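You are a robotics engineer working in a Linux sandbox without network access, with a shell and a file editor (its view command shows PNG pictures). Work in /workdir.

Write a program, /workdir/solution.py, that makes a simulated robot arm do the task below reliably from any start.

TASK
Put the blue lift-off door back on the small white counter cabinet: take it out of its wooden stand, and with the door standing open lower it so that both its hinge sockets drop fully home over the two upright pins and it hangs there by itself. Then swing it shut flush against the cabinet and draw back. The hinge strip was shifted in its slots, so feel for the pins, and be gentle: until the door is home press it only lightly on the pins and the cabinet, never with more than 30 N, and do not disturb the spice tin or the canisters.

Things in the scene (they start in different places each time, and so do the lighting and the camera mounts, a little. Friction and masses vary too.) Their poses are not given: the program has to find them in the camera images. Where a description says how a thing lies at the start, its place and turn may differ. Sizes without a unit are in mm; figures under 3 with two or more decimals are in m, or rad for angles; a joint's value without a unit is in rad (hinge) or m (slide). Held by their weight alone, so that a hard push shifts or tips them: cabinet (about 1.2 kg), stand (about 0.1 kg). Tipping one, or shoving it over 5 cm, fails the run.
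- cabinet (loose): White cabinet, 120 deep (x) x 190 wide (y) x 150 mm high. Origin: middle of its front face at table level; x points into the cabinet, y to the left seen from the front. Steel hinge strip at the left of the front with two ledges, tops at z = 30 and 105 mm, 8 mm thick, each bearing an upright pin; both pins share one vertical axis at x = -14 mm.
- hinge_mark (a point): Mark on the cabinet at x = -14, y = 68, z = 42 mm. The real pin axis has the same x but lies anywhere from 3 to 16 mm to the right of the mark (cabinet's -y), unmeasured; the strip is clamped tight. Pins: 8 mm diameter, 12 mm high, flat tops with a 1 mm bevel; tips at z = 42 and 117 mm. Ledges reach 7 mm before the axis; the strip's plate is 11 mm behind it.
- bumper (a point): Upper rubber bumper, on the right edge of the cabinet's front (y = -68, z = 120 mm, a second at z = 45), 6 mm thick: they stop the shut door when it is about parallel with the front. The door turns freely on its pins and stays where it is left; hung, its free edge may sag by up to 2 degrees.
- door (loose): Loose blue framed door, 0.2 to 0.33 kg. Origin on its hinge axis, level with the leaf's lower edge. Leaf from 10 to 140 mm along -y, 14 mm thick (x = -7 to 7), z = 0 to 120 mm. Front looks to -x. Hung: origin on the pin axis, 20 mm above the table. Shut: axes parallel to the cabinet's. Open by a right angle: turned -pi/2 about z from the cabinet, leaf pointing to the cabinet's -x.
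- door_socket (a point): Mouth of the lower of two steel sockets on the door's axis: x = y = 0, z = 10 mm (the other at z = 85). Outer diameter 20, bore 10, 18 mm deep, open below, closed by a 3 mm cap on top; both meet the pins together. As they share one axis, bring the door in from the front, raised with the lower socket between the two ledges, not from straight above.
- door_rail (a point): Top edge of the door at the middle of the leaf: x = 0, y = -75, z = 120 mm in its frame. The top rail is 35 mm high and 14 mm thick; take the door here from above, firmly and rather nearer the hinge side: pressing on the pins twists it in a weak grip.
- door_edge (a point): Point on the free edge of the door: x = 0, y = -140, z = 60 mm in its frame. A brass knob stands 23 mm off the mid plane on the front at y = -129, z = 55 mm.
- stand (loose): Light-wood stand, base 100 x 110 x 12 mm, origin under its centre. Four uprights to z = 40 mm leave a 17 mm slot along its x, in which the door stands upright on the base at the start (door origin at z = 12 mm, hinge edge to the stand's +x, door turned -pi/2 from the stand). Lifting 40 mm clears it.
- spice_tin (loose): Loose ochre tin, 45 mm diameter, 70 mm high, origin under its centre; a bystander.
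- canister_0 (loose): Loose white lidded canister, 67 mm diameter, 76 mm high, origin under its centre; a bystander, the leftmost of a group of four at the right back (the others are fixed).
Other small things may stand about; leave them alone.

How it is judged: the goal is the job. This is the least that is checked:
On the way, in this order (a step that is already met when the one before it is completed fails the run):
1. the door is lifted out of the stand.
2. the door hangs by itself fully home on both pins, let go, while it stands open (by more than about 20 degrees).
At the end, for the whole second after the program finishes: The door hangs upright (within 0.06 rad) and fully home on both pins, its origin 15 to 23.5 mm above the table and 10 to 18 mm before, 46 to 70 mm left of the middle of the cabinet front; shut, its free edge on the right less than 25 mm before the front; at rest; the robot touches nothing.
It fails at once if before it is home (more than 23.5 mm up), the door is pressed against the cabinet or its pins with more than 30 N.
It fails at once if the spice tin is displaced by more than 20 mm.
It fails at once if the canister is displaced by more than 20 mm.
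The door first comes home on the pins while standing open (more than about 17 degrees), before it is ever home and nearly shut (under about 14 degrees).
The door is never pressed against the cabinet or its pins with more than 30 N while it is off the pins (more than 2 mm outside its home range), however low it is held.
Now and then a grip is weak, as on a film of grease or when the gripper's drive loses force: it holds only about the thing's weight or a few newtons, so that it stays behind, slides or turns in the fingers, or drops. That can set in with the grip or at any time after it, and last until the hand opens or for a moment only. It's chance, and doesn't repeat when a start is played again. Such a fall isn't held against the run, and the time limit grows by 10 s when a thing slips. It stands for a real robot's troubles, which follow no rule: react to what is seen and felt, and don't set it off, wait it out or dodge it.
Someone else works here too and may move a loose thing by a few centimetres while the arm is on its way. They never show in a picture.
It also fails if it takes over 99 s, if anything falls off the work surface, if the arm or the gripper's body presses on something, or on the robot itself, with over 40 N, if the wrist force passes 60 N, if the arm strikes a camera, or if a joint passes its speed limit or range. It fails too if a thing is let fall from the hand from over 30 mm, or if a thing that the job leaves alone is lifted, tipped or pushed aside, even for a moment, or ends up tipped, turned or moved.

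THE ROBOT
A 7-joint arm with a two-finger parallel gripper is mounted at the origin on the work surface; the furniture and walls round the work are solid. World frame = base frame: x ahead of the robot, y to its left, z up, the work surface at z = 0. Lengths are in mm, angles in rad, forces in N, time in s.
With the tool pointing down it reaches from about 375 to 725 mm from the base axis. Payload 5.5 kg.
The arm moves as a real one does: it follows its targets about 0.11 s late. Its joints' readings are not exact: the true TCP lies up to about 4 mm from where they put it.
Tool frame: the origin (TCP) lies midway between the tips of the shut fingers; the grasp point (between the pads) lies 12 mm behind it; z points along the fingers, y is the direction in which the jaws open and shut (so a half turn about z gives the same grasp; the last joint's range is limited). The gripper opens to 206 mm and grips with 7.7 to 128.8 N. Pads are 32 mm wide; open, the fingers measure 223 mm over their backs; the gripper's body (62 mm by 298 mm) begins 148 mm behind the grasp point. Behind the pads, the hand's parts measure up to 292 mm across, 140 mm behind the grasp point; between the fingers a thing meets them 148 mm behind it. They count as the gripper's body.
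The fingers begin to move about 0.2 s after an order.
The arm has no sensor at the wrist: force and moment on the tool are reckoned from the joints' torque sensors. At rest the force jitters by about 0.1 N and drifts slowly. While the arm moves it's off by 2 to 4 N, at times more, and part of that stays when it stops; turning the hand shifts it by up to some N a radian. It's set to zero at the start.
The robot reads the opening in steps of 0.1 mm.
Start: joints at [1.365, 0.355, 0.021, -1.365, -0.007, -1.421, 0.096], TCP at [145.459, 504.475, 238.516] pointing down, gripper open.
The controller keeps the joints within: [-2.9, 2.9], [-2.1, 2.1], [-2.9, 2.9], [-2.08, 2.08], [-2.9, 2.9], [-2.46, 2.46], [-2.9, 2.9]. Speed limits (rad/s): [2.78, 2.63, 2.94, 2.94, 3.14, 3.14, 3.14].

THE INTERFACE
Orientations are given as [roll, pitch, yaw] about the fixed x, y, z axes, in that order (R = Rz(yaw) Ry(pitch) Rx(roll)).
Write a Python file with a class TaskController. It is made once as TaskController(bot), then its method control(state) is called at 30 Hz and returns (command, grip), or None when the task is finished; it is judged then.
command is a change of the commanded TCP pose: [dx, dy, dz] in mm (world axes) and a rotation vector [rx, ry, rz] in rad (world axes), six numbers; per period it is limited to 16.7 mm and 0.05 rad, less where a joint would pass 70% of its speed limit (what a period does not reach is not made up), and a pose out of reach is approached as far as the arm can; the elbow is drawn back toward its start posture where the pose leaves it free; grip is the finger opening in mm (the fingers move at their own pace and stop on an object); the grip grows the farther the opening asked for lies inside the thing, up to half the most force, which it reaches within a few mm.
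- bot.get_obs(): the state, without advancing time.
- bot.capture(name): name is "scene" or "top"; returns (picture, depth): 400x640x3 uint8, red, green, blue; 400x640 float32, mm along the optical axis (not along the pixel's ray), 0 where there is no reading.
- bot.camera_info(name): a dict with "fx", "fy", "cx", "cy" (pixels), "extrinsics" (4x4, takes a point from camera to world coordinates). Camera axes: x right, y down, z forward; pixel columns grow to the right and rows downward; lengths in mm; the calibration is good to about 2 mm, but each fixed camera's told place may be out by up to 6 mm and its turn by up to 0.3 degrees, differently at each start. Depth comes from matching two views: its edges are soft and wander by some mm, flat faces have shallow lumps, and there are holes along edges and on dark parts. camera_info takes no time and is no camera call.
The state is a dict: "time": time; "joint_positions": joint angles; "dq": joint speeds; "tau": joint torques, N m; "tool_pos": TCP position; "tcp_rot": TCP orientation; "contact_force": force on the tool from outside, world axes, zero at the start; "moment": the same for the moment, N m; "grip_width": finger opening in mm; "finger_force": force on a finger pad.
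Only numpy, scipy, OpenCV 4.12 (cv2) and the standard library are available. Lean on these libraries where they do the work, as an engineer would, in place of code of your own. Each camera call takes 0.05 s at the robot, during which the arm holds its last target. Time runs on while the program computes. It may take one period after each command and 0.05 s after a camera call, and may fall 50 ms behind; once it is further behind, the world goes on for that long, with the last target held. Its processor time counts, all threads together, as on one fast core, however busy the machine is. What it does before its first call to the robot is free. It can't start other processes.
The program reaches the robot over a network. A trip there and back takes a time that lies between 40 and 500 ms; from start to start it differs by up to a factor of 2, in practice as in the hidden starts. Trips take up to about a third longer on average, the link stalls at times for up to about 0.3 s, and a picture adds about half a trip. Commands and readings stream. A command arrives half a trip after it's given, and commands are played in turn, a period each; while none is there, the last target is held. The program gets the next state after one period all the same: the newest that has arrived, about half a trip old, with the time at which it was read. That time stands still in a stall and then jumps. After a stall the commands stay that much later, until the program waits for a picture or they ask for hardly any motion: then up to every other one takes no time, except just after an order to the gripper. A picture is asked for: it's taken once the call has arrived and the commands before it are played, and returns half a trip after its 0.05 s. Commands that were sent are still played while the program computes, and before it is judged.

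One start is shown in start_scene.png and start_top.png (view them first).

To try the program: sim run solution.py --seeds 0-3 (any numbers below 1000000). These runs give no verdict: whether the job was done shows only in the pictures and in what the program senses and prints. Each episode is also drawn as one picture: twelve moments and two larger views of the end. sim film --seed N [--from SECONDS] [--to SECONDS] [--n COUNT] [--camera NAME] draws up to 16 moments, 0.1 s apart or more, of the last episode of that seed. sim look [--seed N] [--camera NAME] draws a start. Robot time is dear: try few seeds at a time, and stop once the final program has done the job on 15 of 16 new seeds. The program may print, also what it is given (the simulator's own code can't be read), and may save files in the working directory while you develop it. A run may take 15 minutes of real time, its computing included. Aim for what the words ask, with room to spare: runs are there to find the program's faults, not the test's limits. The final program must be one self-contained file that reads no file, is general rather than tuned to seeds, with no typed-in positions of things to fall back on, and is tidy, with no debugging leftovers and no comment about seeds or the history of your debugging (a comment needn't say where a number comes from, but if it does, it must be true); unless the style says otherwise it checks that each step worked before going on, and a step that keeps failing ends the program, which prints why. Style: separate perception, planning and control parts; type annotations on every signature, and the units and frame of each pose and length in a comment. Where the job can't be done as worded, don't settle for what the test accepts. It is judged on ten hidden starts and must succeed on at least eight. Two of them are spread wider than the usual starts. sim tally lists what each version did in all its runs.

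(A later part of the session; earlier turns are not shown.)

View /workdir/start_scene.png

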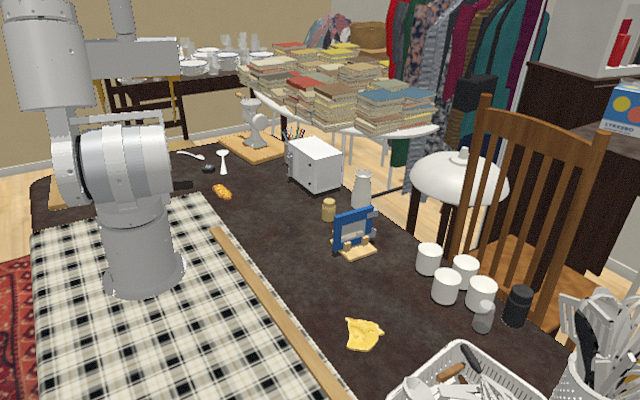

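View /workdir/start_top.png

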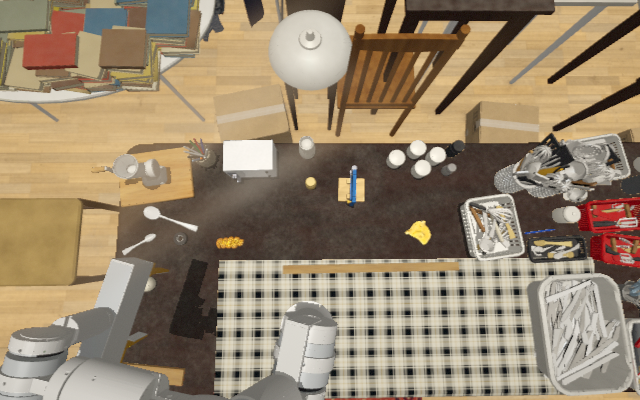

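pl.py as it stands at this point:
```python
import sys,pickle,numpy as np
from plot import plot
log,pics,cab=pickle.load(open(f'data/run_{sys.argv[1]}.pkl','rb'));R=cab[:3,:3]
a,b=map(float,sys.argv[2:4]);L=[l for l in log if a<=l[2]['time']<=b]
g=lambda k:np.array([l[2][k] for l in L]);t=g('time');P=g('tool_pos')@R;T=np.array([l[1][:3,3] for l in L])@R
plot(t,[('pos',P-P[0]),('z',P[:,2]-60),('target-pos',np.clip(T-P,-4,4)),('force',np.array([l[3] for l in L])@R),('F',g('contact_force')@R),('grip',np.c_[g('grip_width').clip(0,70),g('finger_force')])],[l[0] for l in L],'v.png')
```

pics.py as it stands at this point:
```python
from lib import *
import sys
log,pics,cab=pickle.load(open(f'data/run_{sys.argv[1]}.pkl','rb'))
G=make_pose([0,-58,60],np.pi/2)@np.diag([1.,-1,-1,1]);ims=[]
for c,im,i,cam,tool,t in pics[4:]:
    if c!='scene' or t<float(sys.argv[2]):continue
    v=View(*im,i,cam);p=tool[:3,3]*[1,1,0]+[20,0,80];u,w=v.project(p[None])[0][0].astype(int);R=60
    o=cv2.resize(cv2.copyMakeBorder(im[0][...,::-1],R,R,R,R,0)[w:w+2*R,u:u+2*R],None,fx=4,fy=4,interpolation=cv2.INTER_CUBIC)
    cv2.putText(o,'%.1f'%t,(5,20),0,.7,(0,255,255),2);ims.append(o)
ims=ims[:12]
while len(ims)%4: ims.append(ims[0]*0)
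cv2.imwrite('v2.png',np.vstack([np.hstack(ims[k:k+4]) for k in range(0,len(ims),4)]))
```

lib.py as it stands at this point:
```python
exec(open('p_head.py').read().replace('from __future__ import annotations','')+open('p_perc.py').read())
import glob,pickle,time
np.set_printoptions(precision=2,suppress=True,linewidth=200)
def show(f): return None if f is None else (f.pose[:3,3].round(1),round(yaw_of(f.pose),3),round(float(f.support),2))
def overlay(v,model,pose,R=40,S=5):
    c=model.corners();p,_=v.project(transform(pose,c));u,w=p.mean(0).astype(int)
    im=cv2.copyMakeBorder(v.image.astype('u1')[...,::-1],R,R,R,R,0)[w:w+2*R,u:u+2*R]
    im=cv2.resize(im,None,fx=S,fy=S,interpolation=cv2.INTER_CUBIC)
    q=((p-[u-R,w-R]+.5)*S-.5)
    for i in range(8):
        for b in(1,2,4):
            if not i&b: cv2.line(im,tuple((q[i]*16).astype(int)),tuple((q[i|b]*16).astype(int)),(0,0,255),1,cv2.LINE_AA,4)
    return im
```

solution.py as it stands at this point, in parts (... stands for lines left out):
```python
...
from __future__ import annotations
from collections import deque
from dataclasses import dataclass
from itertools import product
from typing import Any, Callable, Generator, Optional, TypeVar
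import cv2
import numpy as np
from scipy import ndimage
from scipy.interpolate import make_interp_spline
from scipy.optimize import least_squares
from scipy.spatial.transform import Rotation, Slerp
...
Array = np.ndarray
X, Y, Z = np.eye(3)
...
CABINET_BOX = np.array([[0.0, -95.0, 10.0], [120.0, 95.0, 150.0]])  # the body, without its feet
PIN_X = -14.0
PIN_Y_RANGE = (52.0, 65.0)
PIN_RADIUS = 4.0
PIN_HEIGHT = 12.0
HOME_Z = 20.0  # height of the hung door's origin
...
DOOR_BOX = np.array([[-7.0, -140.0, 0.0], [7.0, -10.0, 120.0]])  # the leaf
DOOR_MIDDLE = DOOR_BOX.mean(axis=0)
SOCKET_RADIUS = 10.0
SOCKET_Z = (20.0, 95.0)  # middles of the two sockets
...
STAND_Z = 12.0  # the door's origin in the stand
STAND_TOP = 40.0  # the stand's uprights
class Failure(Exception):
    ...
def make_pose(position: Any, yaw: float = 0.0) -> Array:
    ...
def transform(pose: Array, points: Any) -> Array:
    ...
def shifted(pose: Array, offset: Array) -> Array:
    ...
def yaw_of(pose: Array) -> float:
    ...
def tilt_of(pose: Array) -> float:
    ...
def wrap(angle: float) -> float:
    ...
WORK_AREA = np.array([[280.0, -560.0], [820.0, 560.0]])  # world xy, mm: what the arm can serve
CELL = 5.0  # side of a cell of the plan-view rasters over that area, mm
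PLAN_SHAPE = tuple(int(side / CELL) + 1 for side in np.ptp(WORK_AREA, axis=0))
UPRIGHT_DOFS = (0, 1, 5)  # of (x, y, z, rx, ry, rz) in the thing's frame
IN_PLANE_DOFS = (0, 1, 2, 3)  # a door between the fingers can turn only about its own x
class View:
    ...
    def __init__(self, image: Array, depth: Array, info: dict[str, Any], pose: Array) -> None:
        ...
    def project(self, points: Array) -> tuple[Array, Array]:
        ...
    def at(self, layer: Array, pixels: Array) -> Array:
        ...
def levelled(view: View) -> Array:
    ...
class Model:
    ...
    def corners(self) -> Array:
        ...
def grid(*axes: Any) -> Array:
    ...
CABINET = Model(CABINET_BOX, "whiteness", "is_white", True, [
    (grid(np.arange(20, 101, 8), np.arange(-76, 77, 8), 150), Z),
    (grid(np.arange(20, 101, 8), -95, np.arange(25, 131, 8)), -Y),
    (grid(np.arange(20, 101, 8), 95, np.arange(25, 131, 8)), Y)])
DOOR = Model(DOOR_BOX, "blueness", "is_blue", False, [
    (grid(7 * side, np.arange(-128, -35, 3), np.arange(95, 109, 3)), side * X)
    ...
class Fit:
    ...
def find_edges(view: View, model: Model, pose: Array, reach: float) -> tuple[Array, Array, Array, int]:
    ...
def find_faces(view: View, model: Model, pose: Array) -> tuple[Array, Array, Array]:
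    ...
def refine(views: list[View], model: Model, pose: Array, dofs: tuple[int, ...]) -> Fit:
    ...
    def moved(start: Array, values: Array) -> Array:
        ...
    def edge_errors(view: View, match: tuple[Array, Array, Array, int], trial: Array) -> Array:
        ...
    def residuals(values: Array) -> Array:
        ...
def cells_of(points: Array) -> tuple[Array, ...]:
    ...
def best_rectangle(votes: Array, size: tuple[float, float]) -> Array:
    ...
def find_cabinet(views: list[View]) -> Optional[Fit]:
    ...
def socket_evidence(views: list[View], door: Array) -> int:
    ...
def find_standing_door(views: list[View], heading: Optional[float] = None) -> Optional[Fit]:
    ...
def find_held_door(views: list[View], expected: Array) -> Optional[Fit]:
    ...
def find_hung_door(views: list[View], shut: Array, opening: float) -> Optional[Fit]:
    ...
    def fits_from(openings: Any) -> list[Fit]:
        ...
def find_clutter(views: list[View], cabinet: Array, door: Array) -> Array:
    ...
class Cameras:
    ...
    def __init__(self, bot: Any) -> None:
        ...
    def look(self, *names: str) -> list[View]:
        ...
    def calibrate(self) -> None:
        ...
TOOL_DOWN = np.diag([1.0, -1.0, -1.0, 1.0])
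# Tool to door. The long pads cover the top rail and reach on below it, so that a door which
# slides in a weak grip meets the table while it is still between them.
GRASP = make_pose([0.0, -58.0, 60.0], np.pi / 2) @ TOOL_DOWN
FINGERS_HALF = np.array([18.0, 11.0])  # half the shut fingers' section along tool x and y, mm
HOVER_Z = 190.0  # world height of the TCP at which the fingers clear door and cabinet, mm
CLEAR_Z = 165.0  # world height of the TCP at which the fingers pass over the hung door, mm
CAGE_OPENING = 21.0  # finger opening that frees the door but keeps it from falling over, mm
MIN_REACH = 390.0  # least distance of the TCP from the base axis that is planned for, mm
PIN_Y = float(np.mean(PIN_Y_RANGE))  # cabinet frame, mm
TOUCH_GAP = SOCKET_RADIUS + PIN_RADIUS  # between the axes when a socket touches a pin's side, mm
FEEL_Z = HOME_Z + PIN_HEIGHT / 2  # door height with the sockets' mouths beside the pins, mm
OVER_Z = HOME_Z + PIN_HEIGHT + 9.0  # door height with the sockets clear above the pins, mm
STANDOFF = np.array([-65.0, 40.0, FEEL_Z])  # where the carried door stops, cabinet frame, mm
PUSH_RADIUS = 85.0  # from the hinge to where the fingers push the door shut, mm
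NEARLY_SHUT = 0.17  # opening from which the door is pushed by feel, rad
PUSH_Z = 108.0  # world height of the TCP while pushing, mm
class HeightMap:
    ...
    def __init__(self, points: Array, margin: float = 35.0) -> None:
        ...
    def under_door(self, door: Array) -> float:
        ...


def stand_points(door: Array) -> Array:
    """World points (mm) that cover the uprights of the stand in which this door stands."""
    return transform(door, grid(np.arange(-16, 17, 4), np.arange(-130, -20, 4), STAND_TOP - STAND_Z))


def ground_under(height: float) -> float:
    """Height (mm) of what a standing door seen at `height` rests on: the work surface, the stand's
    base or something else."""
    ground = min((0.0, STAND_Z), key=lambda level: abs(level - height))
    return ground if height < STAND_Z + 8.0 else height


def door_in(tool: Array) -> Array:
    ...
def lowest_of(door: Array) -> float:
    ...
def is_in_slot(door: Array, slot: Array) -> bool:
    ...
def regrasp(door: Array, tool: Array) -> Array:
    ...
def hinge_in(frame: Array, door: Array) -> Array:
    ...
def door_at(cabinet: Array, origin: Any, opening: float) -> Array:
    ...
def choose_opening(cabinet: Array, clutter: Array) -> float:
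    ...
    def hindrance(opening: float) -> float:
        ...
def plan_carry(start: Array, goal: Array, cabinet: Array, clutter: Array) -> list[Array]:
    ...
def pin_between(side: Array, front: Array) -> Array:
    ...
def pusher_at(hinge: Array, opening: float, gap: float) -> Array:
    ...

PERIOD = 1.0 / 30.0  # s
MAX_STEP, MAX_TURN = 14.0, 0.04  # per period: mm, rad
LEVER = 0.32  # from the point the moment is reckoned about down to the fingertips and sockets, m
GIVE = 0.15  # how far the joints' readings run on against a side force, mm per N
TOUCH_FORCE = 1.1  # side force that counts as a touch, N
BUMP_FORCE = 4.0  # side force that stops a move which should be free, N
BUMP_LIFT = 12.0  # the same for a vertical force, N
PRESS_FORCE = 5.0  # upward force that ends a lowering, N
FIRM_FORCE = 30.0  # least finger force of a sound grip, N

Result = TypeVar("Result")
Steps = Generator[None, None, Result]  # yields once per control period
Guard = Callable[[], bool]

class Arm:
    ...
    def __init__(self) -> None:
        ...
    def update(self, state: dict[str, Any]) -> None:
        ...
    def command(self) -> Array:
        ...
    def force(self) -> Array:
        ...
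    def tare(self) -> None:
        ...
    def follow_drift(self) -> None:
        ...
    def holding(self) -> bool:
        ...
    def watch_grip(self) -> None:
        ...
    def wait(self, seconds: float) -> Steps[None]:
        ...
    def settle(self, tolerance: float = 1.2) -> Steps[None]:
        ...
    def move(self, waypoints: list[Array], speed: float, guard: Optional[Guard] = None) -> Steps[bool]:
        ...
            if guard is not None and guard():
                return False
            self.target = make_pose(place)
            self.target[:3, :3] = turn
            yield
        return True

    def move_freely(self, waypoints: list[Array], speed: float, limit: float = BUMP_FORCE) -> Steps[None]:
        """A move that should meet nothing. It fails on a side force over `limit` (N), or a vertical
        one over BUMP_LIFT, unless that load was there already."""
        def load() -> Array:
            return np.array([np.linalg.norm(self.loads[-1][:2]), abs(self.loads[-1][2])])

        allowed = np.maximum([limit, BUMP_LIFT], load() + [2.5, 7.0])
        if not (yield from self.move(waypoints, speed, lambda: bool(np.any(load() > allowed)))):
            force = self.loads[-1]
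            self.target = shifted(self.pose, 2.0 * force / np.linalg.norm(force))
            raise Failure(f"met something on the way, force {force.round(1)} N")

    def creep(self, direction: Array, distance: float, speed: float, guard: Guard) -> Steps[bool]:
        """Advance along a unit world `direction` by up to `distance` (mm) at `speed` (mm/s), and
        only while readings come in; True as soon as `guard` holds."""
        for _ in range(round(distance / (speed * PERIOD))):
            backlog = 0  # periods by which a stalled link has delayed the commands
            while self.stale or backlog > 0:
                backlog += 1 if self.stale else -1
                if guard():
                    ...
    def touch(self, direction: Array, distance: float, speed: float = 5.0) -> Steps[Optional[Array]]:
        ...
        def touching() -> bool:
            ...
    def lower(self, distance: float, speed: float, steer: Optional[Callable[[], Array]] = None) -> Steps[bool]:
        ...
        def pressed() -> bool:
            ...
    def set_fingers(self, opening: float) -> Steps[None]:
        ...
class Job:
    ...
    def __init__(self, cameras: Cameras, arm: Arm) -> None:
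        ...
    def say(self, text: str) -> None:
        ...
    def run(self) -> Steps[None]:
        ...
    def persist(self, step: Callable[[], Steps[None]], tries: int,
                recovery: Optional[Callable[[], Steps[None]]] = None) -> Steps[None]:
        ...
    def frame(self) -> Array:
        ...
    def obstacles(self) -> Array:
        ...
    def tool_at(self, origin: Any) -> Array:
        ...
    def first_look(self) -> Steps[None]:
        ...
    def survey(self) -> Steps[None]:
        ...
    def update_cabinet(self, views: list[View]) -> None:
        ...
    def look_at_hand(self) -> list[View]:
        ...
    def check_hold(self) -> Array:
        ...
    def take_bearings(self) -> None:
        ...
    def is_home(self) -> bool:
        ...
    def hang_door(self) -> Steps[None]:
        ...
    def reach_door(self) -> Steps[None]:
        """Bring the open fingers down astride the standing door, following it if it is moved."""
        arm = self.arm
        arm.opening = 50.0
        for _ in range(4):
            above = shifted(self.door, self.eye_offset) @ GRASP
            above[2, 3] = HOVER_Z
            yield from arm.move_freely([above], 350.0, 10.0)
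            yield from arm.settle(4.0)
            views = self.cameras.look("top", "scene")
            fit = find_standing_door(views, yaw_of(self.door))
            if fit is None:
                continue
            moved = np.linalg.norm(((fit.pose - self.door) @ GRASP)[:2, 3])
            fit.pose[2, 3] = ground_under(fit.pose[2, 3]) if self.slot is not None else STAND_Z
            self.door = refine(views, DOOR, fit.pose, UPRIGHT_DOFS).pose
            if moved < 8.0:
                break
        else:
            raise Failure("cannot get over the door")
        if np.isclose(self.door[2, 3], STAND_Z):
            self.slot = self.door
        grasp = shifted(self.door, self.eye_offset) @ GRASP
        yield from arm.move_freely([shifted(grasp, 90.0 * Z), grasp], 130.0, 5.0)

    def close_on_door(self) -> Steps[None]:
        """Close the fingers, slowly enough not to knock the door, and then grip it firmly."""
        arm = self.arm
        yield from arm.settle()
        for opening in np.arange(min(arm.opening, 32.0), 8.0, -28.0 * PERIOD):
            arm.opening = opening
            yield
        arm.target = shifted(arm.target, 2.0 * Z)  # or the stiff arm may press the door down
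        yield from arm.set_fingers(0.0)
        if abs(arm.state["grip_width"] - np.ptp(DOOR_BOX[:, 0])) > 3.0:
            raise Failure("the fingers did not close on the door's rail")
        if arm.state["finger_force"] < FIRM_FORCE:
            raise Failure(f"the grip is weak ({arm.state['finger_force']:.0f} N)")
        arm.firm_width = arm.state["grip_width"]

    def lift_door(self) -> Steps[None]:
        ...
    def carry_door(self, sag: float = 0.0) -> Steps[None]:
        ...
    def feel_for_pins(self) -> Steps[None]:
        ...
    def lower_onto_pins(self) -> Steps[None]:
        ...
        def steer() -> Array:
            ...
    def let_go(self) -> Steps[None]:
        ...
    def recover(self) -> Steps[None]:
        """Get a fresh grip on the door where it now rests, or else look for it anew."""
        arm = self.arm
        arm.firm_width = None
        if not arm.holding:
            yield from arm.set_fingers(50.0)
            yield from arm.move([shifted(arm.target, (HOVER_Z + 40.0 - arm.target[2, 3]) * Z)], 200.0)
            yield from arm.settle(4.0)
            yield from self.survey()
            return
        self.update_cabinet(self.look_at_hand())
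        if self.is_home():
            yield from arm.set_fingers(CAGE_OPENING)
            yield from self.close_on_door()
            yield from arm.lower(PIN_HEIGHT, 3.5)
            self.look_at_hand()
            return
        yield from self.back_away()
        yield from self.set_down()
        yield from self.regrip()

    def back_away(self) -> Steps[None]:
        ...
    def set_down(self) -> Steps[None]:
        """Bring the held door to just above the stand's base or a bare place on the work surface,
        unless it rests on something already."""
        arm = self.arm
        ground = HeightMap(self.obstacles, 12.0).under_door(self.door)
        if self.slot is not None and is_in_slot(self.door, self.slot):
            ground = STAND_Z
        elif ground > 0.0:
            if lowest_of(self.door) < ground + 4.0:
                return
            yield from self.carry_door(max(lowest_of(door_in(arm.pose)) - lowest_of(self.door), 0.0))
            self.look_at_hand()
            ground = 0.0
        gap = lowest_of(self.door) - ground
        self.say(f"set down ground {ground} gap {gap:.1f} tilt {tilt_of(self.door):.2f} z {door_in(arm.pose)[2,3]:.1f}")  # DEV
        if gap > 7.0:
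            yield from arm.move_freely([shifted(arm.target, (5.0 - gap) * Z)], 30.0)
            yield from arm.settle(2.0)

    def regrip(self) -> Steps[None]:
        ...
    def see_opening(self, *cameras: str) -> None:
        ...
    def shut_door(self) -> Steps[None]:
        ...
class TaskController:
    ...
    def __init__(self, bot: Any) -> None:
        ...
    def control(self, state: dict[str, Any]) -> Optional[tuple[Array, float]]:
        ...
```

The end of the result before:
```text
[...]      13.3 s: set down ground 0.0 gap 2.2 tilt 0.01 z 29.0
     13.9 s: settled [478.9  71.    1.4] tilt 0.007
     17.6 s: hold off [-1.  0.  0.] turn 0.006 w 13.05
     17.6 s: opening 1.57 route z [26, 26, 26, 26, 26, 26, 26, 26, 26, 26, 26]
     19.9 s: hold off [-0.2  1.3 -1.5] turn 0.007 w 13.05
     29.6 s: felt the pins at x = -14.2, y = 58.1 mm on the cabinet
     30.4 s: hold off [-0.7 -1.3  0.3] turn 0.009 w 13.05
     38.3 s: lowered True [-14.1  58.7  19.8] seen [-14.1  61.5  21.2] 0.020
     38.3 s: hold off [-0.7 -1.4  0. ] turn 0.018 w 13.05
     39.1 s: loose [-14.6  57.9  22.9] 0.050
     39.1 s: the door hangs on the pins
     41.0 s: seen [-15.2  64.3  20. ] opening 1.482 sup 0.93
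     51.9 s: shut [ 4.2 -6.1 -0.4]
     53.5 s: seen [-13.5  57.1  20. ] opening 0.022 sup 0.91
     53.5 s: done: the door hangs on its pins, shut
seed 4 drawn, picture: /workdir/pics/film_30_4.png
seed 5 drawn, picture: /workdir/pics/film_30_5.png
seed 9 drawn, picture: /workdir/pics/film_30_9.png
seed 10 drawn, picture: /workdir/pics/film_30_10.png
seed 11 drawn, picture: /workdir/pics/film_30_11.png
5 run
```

```bash
cd /workdir; python3 pl.py 320.14 0 12; python3 pics.py 345.72 10
```

View /workdir/v.png

```bash
cd /workdir; sim film --seed 4 --from 11 --to 19.7 --n 12 --camera scene
```

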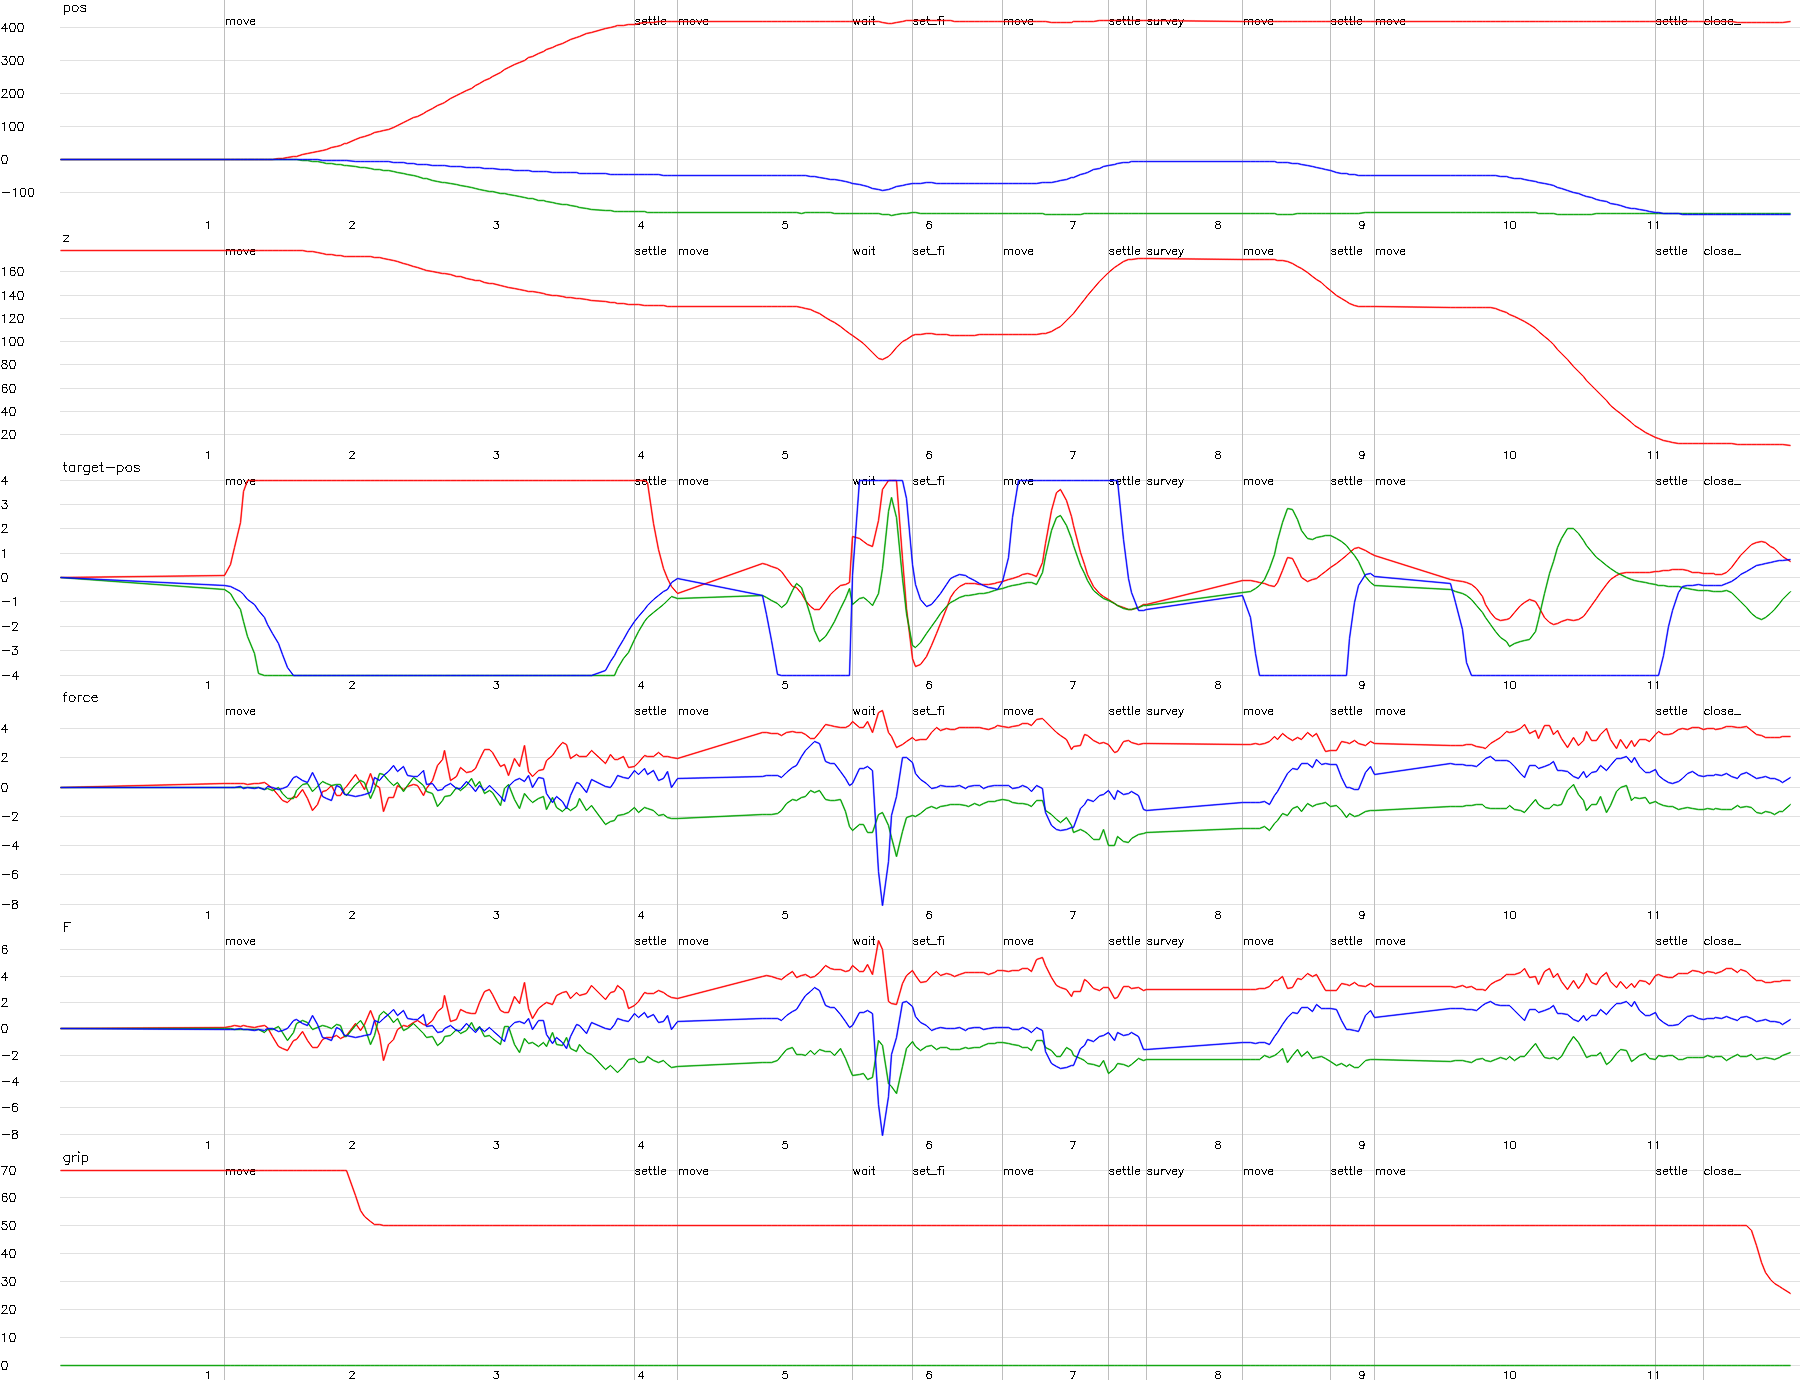

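```text
picture: /workdir/pics/part_0_4.png
```

View /workdir/pics/part_0_4.png

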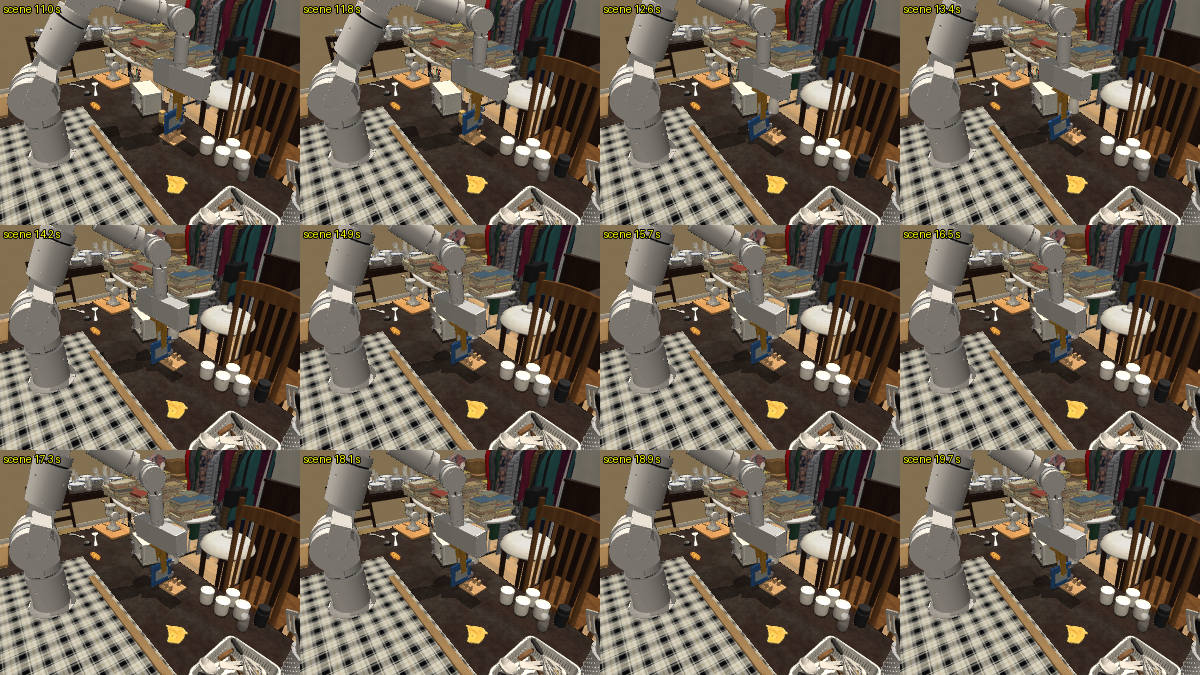

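```bash
cd /workdir; python3 - <<'E'
s=open('p_ctl.py').read()
def R(a,b):
    global s
    assert a in s,a
    s=s.replace(a,b)
def B(a,b,new):
    global s
    i=s.index(a);j=s.index(b,i);s=s[:i]+new+s[j:]
B('    def move_freely','    def creep','''    def move_freely(self, waypoints: list[Array], speed: float, limit: float = BUMP_FORCE) -> Steps[None]:
        """A move that should meet nothing. It fails if a side force over `limit` (N), or a vertical
        one twice as large, builds up; a load that was there at the start may fall away."""
        self.tare()
        weights = np.array([1.0, 1.0, 0.5])

        def bumped() -> bool:
            return bool(np.linalg.norm(self.force * weights) > limit
                        and np.linalg.norm(self.loads[-1]) > np.linalg.norm(self.zero))

        if not (yield from self.move(waypoints, speed, bumped)):
            self.target = shifted(self.pose, 2.0 * self.force / np.linalg.norm(self.force))
            raise Failure(f"met something on the way, force {self.force.round(1)} N")

''')
R("BUMP_LIFT = 12.0  # the same for a vertical force, N\n","")
R('''            yield from arm.move_freely([shifted(arm.target, (5.0 - gap) * Z)], 30.0)
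            yield from arm.settle(2.0)
''','''            yield from arm.lower(gap - 5.0, 6.0)
''')
R("arm.opening = 50.0","arm.opening = REACH_OPENING");R("set_fingers(50.0)","set_fingers(REACH_OPENING)")
R("np.arange(min(arm.opening, 32.0), 8.0","np.arange(min(arm.opening, 36.0), 8.0")
open('p_ctl.py','w').write(s)
s=open('p_plan.py').read()
B('    """World points (mm) that cover the uprights','def ground_under','''    """World points (mm) that cover the base and the uprights of the stand this door stands in."""
    along = np.arange(-140, -19, 3)
    return transform(door, np.vstack([grid(np.arange(-57, 58, 3), along, 0),
                                      grid(np.arange(-18, 19, 3), along, STAND_TOP - STAND_Z)]))


''')
R("CAGE_OPENING =","REACH_OPENING = 64.0  # finger opening on the way down to the standing door, mm\nCAGE_OPENING =")
open('p_plan.py','w').write(s)
E
cat > mk.sh <<'E'
cat p_head.py p_perc.py p_plan.py p_ctl.py > full.py; grep -v '# DEV$' full.py > solution.py; cat full.py p_dev.py > dev.py;  cat dev.py p_slip.py > slip.py
E
sed -i "s/^SC=.*/SC={'345.72':('carry_door',0.75,.3,False),'317.74':('carry_door',0.55,.3,False),'332.75':('lower_onto_pins',0.3,.25,True)}/" p_slip.py
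sh mk.sh; sim run slip.py --seeds 4,9,10
```

```text
seed 4: ran (69.32 s, 2.06 s of it while the program computed)
  peaks (forces smoothed over 0.04 s; joint_speed as a share of its limit): {'wrist_N': 10.01, 'joint_speed': 0.31}
  printed:
    key 345.72
     10.8 s: hold off [-2.2 -1.5  2.2] turn 0.003 w 13.05
     10.8 s: opening 1.57 route z [52, 52, 52, 30, 26, 26, 26, 26, 26, 26, 26]
       induced at 11.9083
     12.3 s: hang_door, try 1: the grip gave way (opening 13.6 mm, 0 N)
     13.3 s: settled [ 588.7 -158.    26.5] tilt 0.172
     18.4 s: hold off [-13.1  -2.    2.9] turn 0.162 w 13.05
     18.4 s: hang_door, try 2: the door has slid 3 mm and turned 0.16 rad in the hand
     19.2 s: opening 1.57 route z [52, 48, 33, 26, 26, 26, 26, 26, 26, 26, 26]
     24.2 s: set down ground 0.0 gap 13.2 tilt 0.16 z 26.5
     26.9 s: settled [491.7 185.5   1. ] tilt 0.005
     31.4 s: hold off [-1.7 -0.5 -0.2] turn 0.009 w 13.05
     31.4 s: opening 1.57 route z [26, 26, 26, 26, 26, 26, 26, 26, 26, 26, 26]
     33.4 s: hold off [-1.4  0.1 -0.7] turn 0.009 w 13.05
     42.8 s: felt the pins at x = -13.3, y = 52.8 mm on the cabinet
     43.7 s: hold off [-1.5 -0.8  0.1] turn 0.007 w 13.05
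     51.7 s: lowered True [-13.   53.5  20.1] seen [-12.5  54.9  21.1] 0.013
     51.7 s: hold off [-2.1 -1.1 -0.1] turn 0.012 w 13.05
     52.6 s: loose [-13.2  53.1  21.7] 0.034
     52.6 s: the door hangs on the pins
     54.6 s: seen [-14.4  56.7  20. ] opening 1.496 sup 0.93
     65.2 s: shut [ 2.8 -6.1 -0.3]
     66.9 s: seen [-11.7  50.2  20. ] opening 0.016 sup 0.89
     66.9 s: done: the door hangs on its pins, shut
seed 9: ran (67.63 s, 2.17 s of it while the program computed)
  peaks (forces smoothed over 0.04 s; joint_speed as a share of its limit): {'wrist_N': 11.59, 'joint_speed': 0.37}; upsets: ['cabinet was moved 22 mm at 24.3 s']
  printed:
    key 317.74
      8.4 s: hold off [ 0.2 -0.6 -0.8] turn 0.013 w 13.05
      8.4 s: opening 1.57 route z [52, 52, 52, 52, 52, 28, 25, 25, 25, 25, 25]
       induced at 9.3667
      9.7 s: hang_door, try 1: the grip gave way (opening 13.5 mm, 0 N)
     10.7 s: settled [601.7 212.2  51.8] tilt 0.124
     15.1 s: hold off [-8.3 -4.3  1.4] turn 0.114 w 13.05
     15.1 s: hang_door, try 2: the door has slid 1 mm and turned 0.11 rad in the hand
     15.8 s: opening 1.57 route z [52, 52, 52, 52, 36, 25, 25, 25, 25, 25, 25]
     16.8 s: hang_door, try 3: met something on the way, force [5.1 1.2 7.7] N
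     17.7 s: settled [599.9 213.1  41.4] tilt 0.115
     21.5 s: hold off [ 1.7 -1.1  9.2] turn 0.118 w 13.48
     21.5 s: hang_door, try 4: the door has slid 9 mm and turned 0.12 rad in the hand
     22.2 s: opening 1.57 route z [52, 52, 52, 52, 36, 25, 25, 25, 25, 25, 25]
     25.8 s: set down ground 0.0 gap 11.1 tilt 0.13 z 28.9
     28.0 s: settled [417.9 -28.5   2.5] tilt 0.020
     31.6 s: hold off [-0.6 -1.  -0.1] turn 0.008 w 13.05
     31.6 s: opening 1.57 route z [25, 25, 25, 25, 25, 25, 25, 25, 25, 25, 25]
     33.9 s: hold off [-0.6 -1.1 -0.1] turn 0.009 w 13.05
     42.5 s: felt the pins at x = -14.4, y = 52.5 mm on the cabinet
     43.3 s: hold off [-0.2 -1.  -0.3] turn 0.007 w 13.05
     51.3 s: lowered True [-14.2  52.5  19.7] seen [-14.7  52.9  20.4] 0.011
     51.3 s: hold off [-0.1 -1.4  0.1] turn 0.010 w 13.05
     52.0 s: loose [-14.4  52.4  20.1] 0.030
     52.0 s: the door hangs on the pins
     53.9 s: seen [-16.1  53.9  20. ] opening 1.533 sup 0.93
     63.4 s: shut [-3.2 -6.  -1. ]
     65.2 s: seen [-13.   51.3  20. ] opening 0.021 sup 0.92
     65.2 s: done: the door hangs on its pins, shut
seed 10: ran (73.96 s, 1.45 s of it while the program computed)
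  peaks (forces smoothed over 0.04 s; joint_speed as a share of its limit): {'wrist_N': 18.95, 'joint_speed': 0.32}
  printed:
    key 332.75
     11.2 s: hold off [-0.5  2.1  1.2] turn 0.003 w 13.05
     11.2 s: opening 1.57 route z [52, 52, 52, 26, 26, 26, 26, 26, 26, 26, 26]
     16.8 s: hold off [ 0.8  0.4 -0.7] turn 0.007 w 13.05
     25.5 s: felt the pins at x = -14.9, y = 53.3 mm on the cabinet
     26.5 s: hold off [ 0.7  0.7 -0.6] turn 0.000 w 13.05
       induced at 27.0583
     28.9 s: lowered True [-14.7  53.2  41.9] seen [-33.1  51.4  32.3] 0.222
     28.9 s: hold off [18.  -0.4 26.1] turn 0.222 w 13.80
     28.9 s: hang_door, try 1: the door has slid 26 mm and turned 0.22 rad in the hand
     32.4 s: set down ground 0.0 gap 1.8 tilt 0.30 z 48.7
     33.0 s: settled [471.3 179.5   2.2] tilt 0.008
     37.6 s: hold off [ 0.3  0.6 -0.7] turn 0.005 w 13.05
     37.6 s: opening 1.57 route z [25, 25, 25, 25, 25, 25, 25, 25, 25, 25, 25]
     39.8 s: hold off [-0.4 -0.2 -0.7] turn 0.002 w 13.05
     48.8 s: felt the pins at x = -14.3, y = 53.8 mm on the cabinet
     49.7 s: hold off [ 0.8  2.  -1.6] turn 0.003 w 13.05
     57.7 s: lowered True [-14.   54.3  20.2] seen [-14.9  50.4  22.9] 0.004
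     57.7 s: hold off [ 1.2  3.5 -2.5] turn 0.003 w 13.05
     58.6 s: loose [-14.1  53.2  21.3] 0.028
     58.6 s: the door hangs on the pins
     60.6 s: seen [-15.2  55.4  20. ] opening 1.512 sup 0.93
     70.0 s: shut [-2.  -6.1 -0.4]
     71.6 s: seen [-12.9  54.3  20. ] opening 0.014 sup 0.88
     71.6 s: done: the door hangs on its pins, shut
seed 4 drawn, picture: /workdir/pics/film_33_4.png
seed 9 drawn, picture: /workdir/pics/film_33_9.png
seed 10 drawn, picture: /workdir/pics/film_33_10.png
3 run
```

```bash
cd /workdir; python3 pics.py 345.72 12; python3 - <<'E'
from lib import *
log,pics,cab=pickle.load(open('data/run_345.72.pkl','rb'))
for l in log[::12]:
    if 12<l[2]['time']<20: print(l[0],round(l[2]['time'],1),l[2]['tool_pos'],l[2]['tcp_rot'],l[2]['grip_width'],l[2]['contact_force'])
E
```

View /workdir/v2.png

```text
move 12.0 [ 562.68 -205.69  112.15] [3.14 0.   0.14] 13.054 [ 2.87  2.74 -2.32]
wait 12.4 [ 526.41 -178.1   112.62] [3.14 0.   0.1 ] 14.98 [ 1.73  3.58 -0.14]
move 13.6 [ 519.18 -163.6   112.23] [-3.14 -0.    0.09] 19.688000000000002 [0.81 3.72 1.17]
move 14.0 [ 523.2  -162.25  106.34] [-3.14 -0.02  0.1 ] 20.972 [2.5  3.12 1.17]
move 14.4 [ 519.91 -160.27   85.13] [-3.14 -0.11  0.1 ] 20.972 [0.94 4.13 0.6 ]
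settle 14.8 [ 518.43 -162.29   74.46] [-3.14 -0.17  0.09] 20.972 [1.48 3.64 0.94]
settle 15.2 [ 517.72 -164.63   75.29] [-3.14 -0.17  0.09] 20.972 [1.69 3.62 0.  ]
close_ 15.6 [ 519.37 -163.95   76.31] [ 3.14 -0.17  0.09] 20.972 [ 1.1   3.11 -0.05]
close_ 16.0 [ 519.81 -163.74   76.71] [ 3.14 -0.17  0.09] 20.116 [ 0.9   3.   -0.07]
set_fi 16.4 [ 520.89 -164.12   77.54] [ 3.14 -0.18  0.09] 13.054 [ 0.9   2.73 -1.86]
move 16.8 [ 519.47 -163.82   77.84] [ 3.14 -0.17  0.09] 13.054 [ 1.37  3.03 -2.1 ]
settle 17.2 [ 519.8  -162.18   91.51] [-3.14 -0.17  0.09] 13.054 [ 0.35  2.8  -2.37]
settle 17.6 [ 520.89 -163.69   99.28] [ 3.14 -0.18  0.09] 13.054 [ 1.26  3.95 -3.15]
settle 18.0 [ 520.76 -163.93   99.33] [ 3.14 -0.18  0.09] 13.054 [ 1.35  4.2  -3.08]
wait 18.4 [ 519.42 -163.68   97.69] [ 3.14 -0.17  0.09] 13.054 [ 2.24  3.15 -2.5 ]
move 19.2 [ 519.29 -163.7    97.56] [ 3.14 -0.17  0.09] 13.054 [ 2.2   3.11 -2.35]
```

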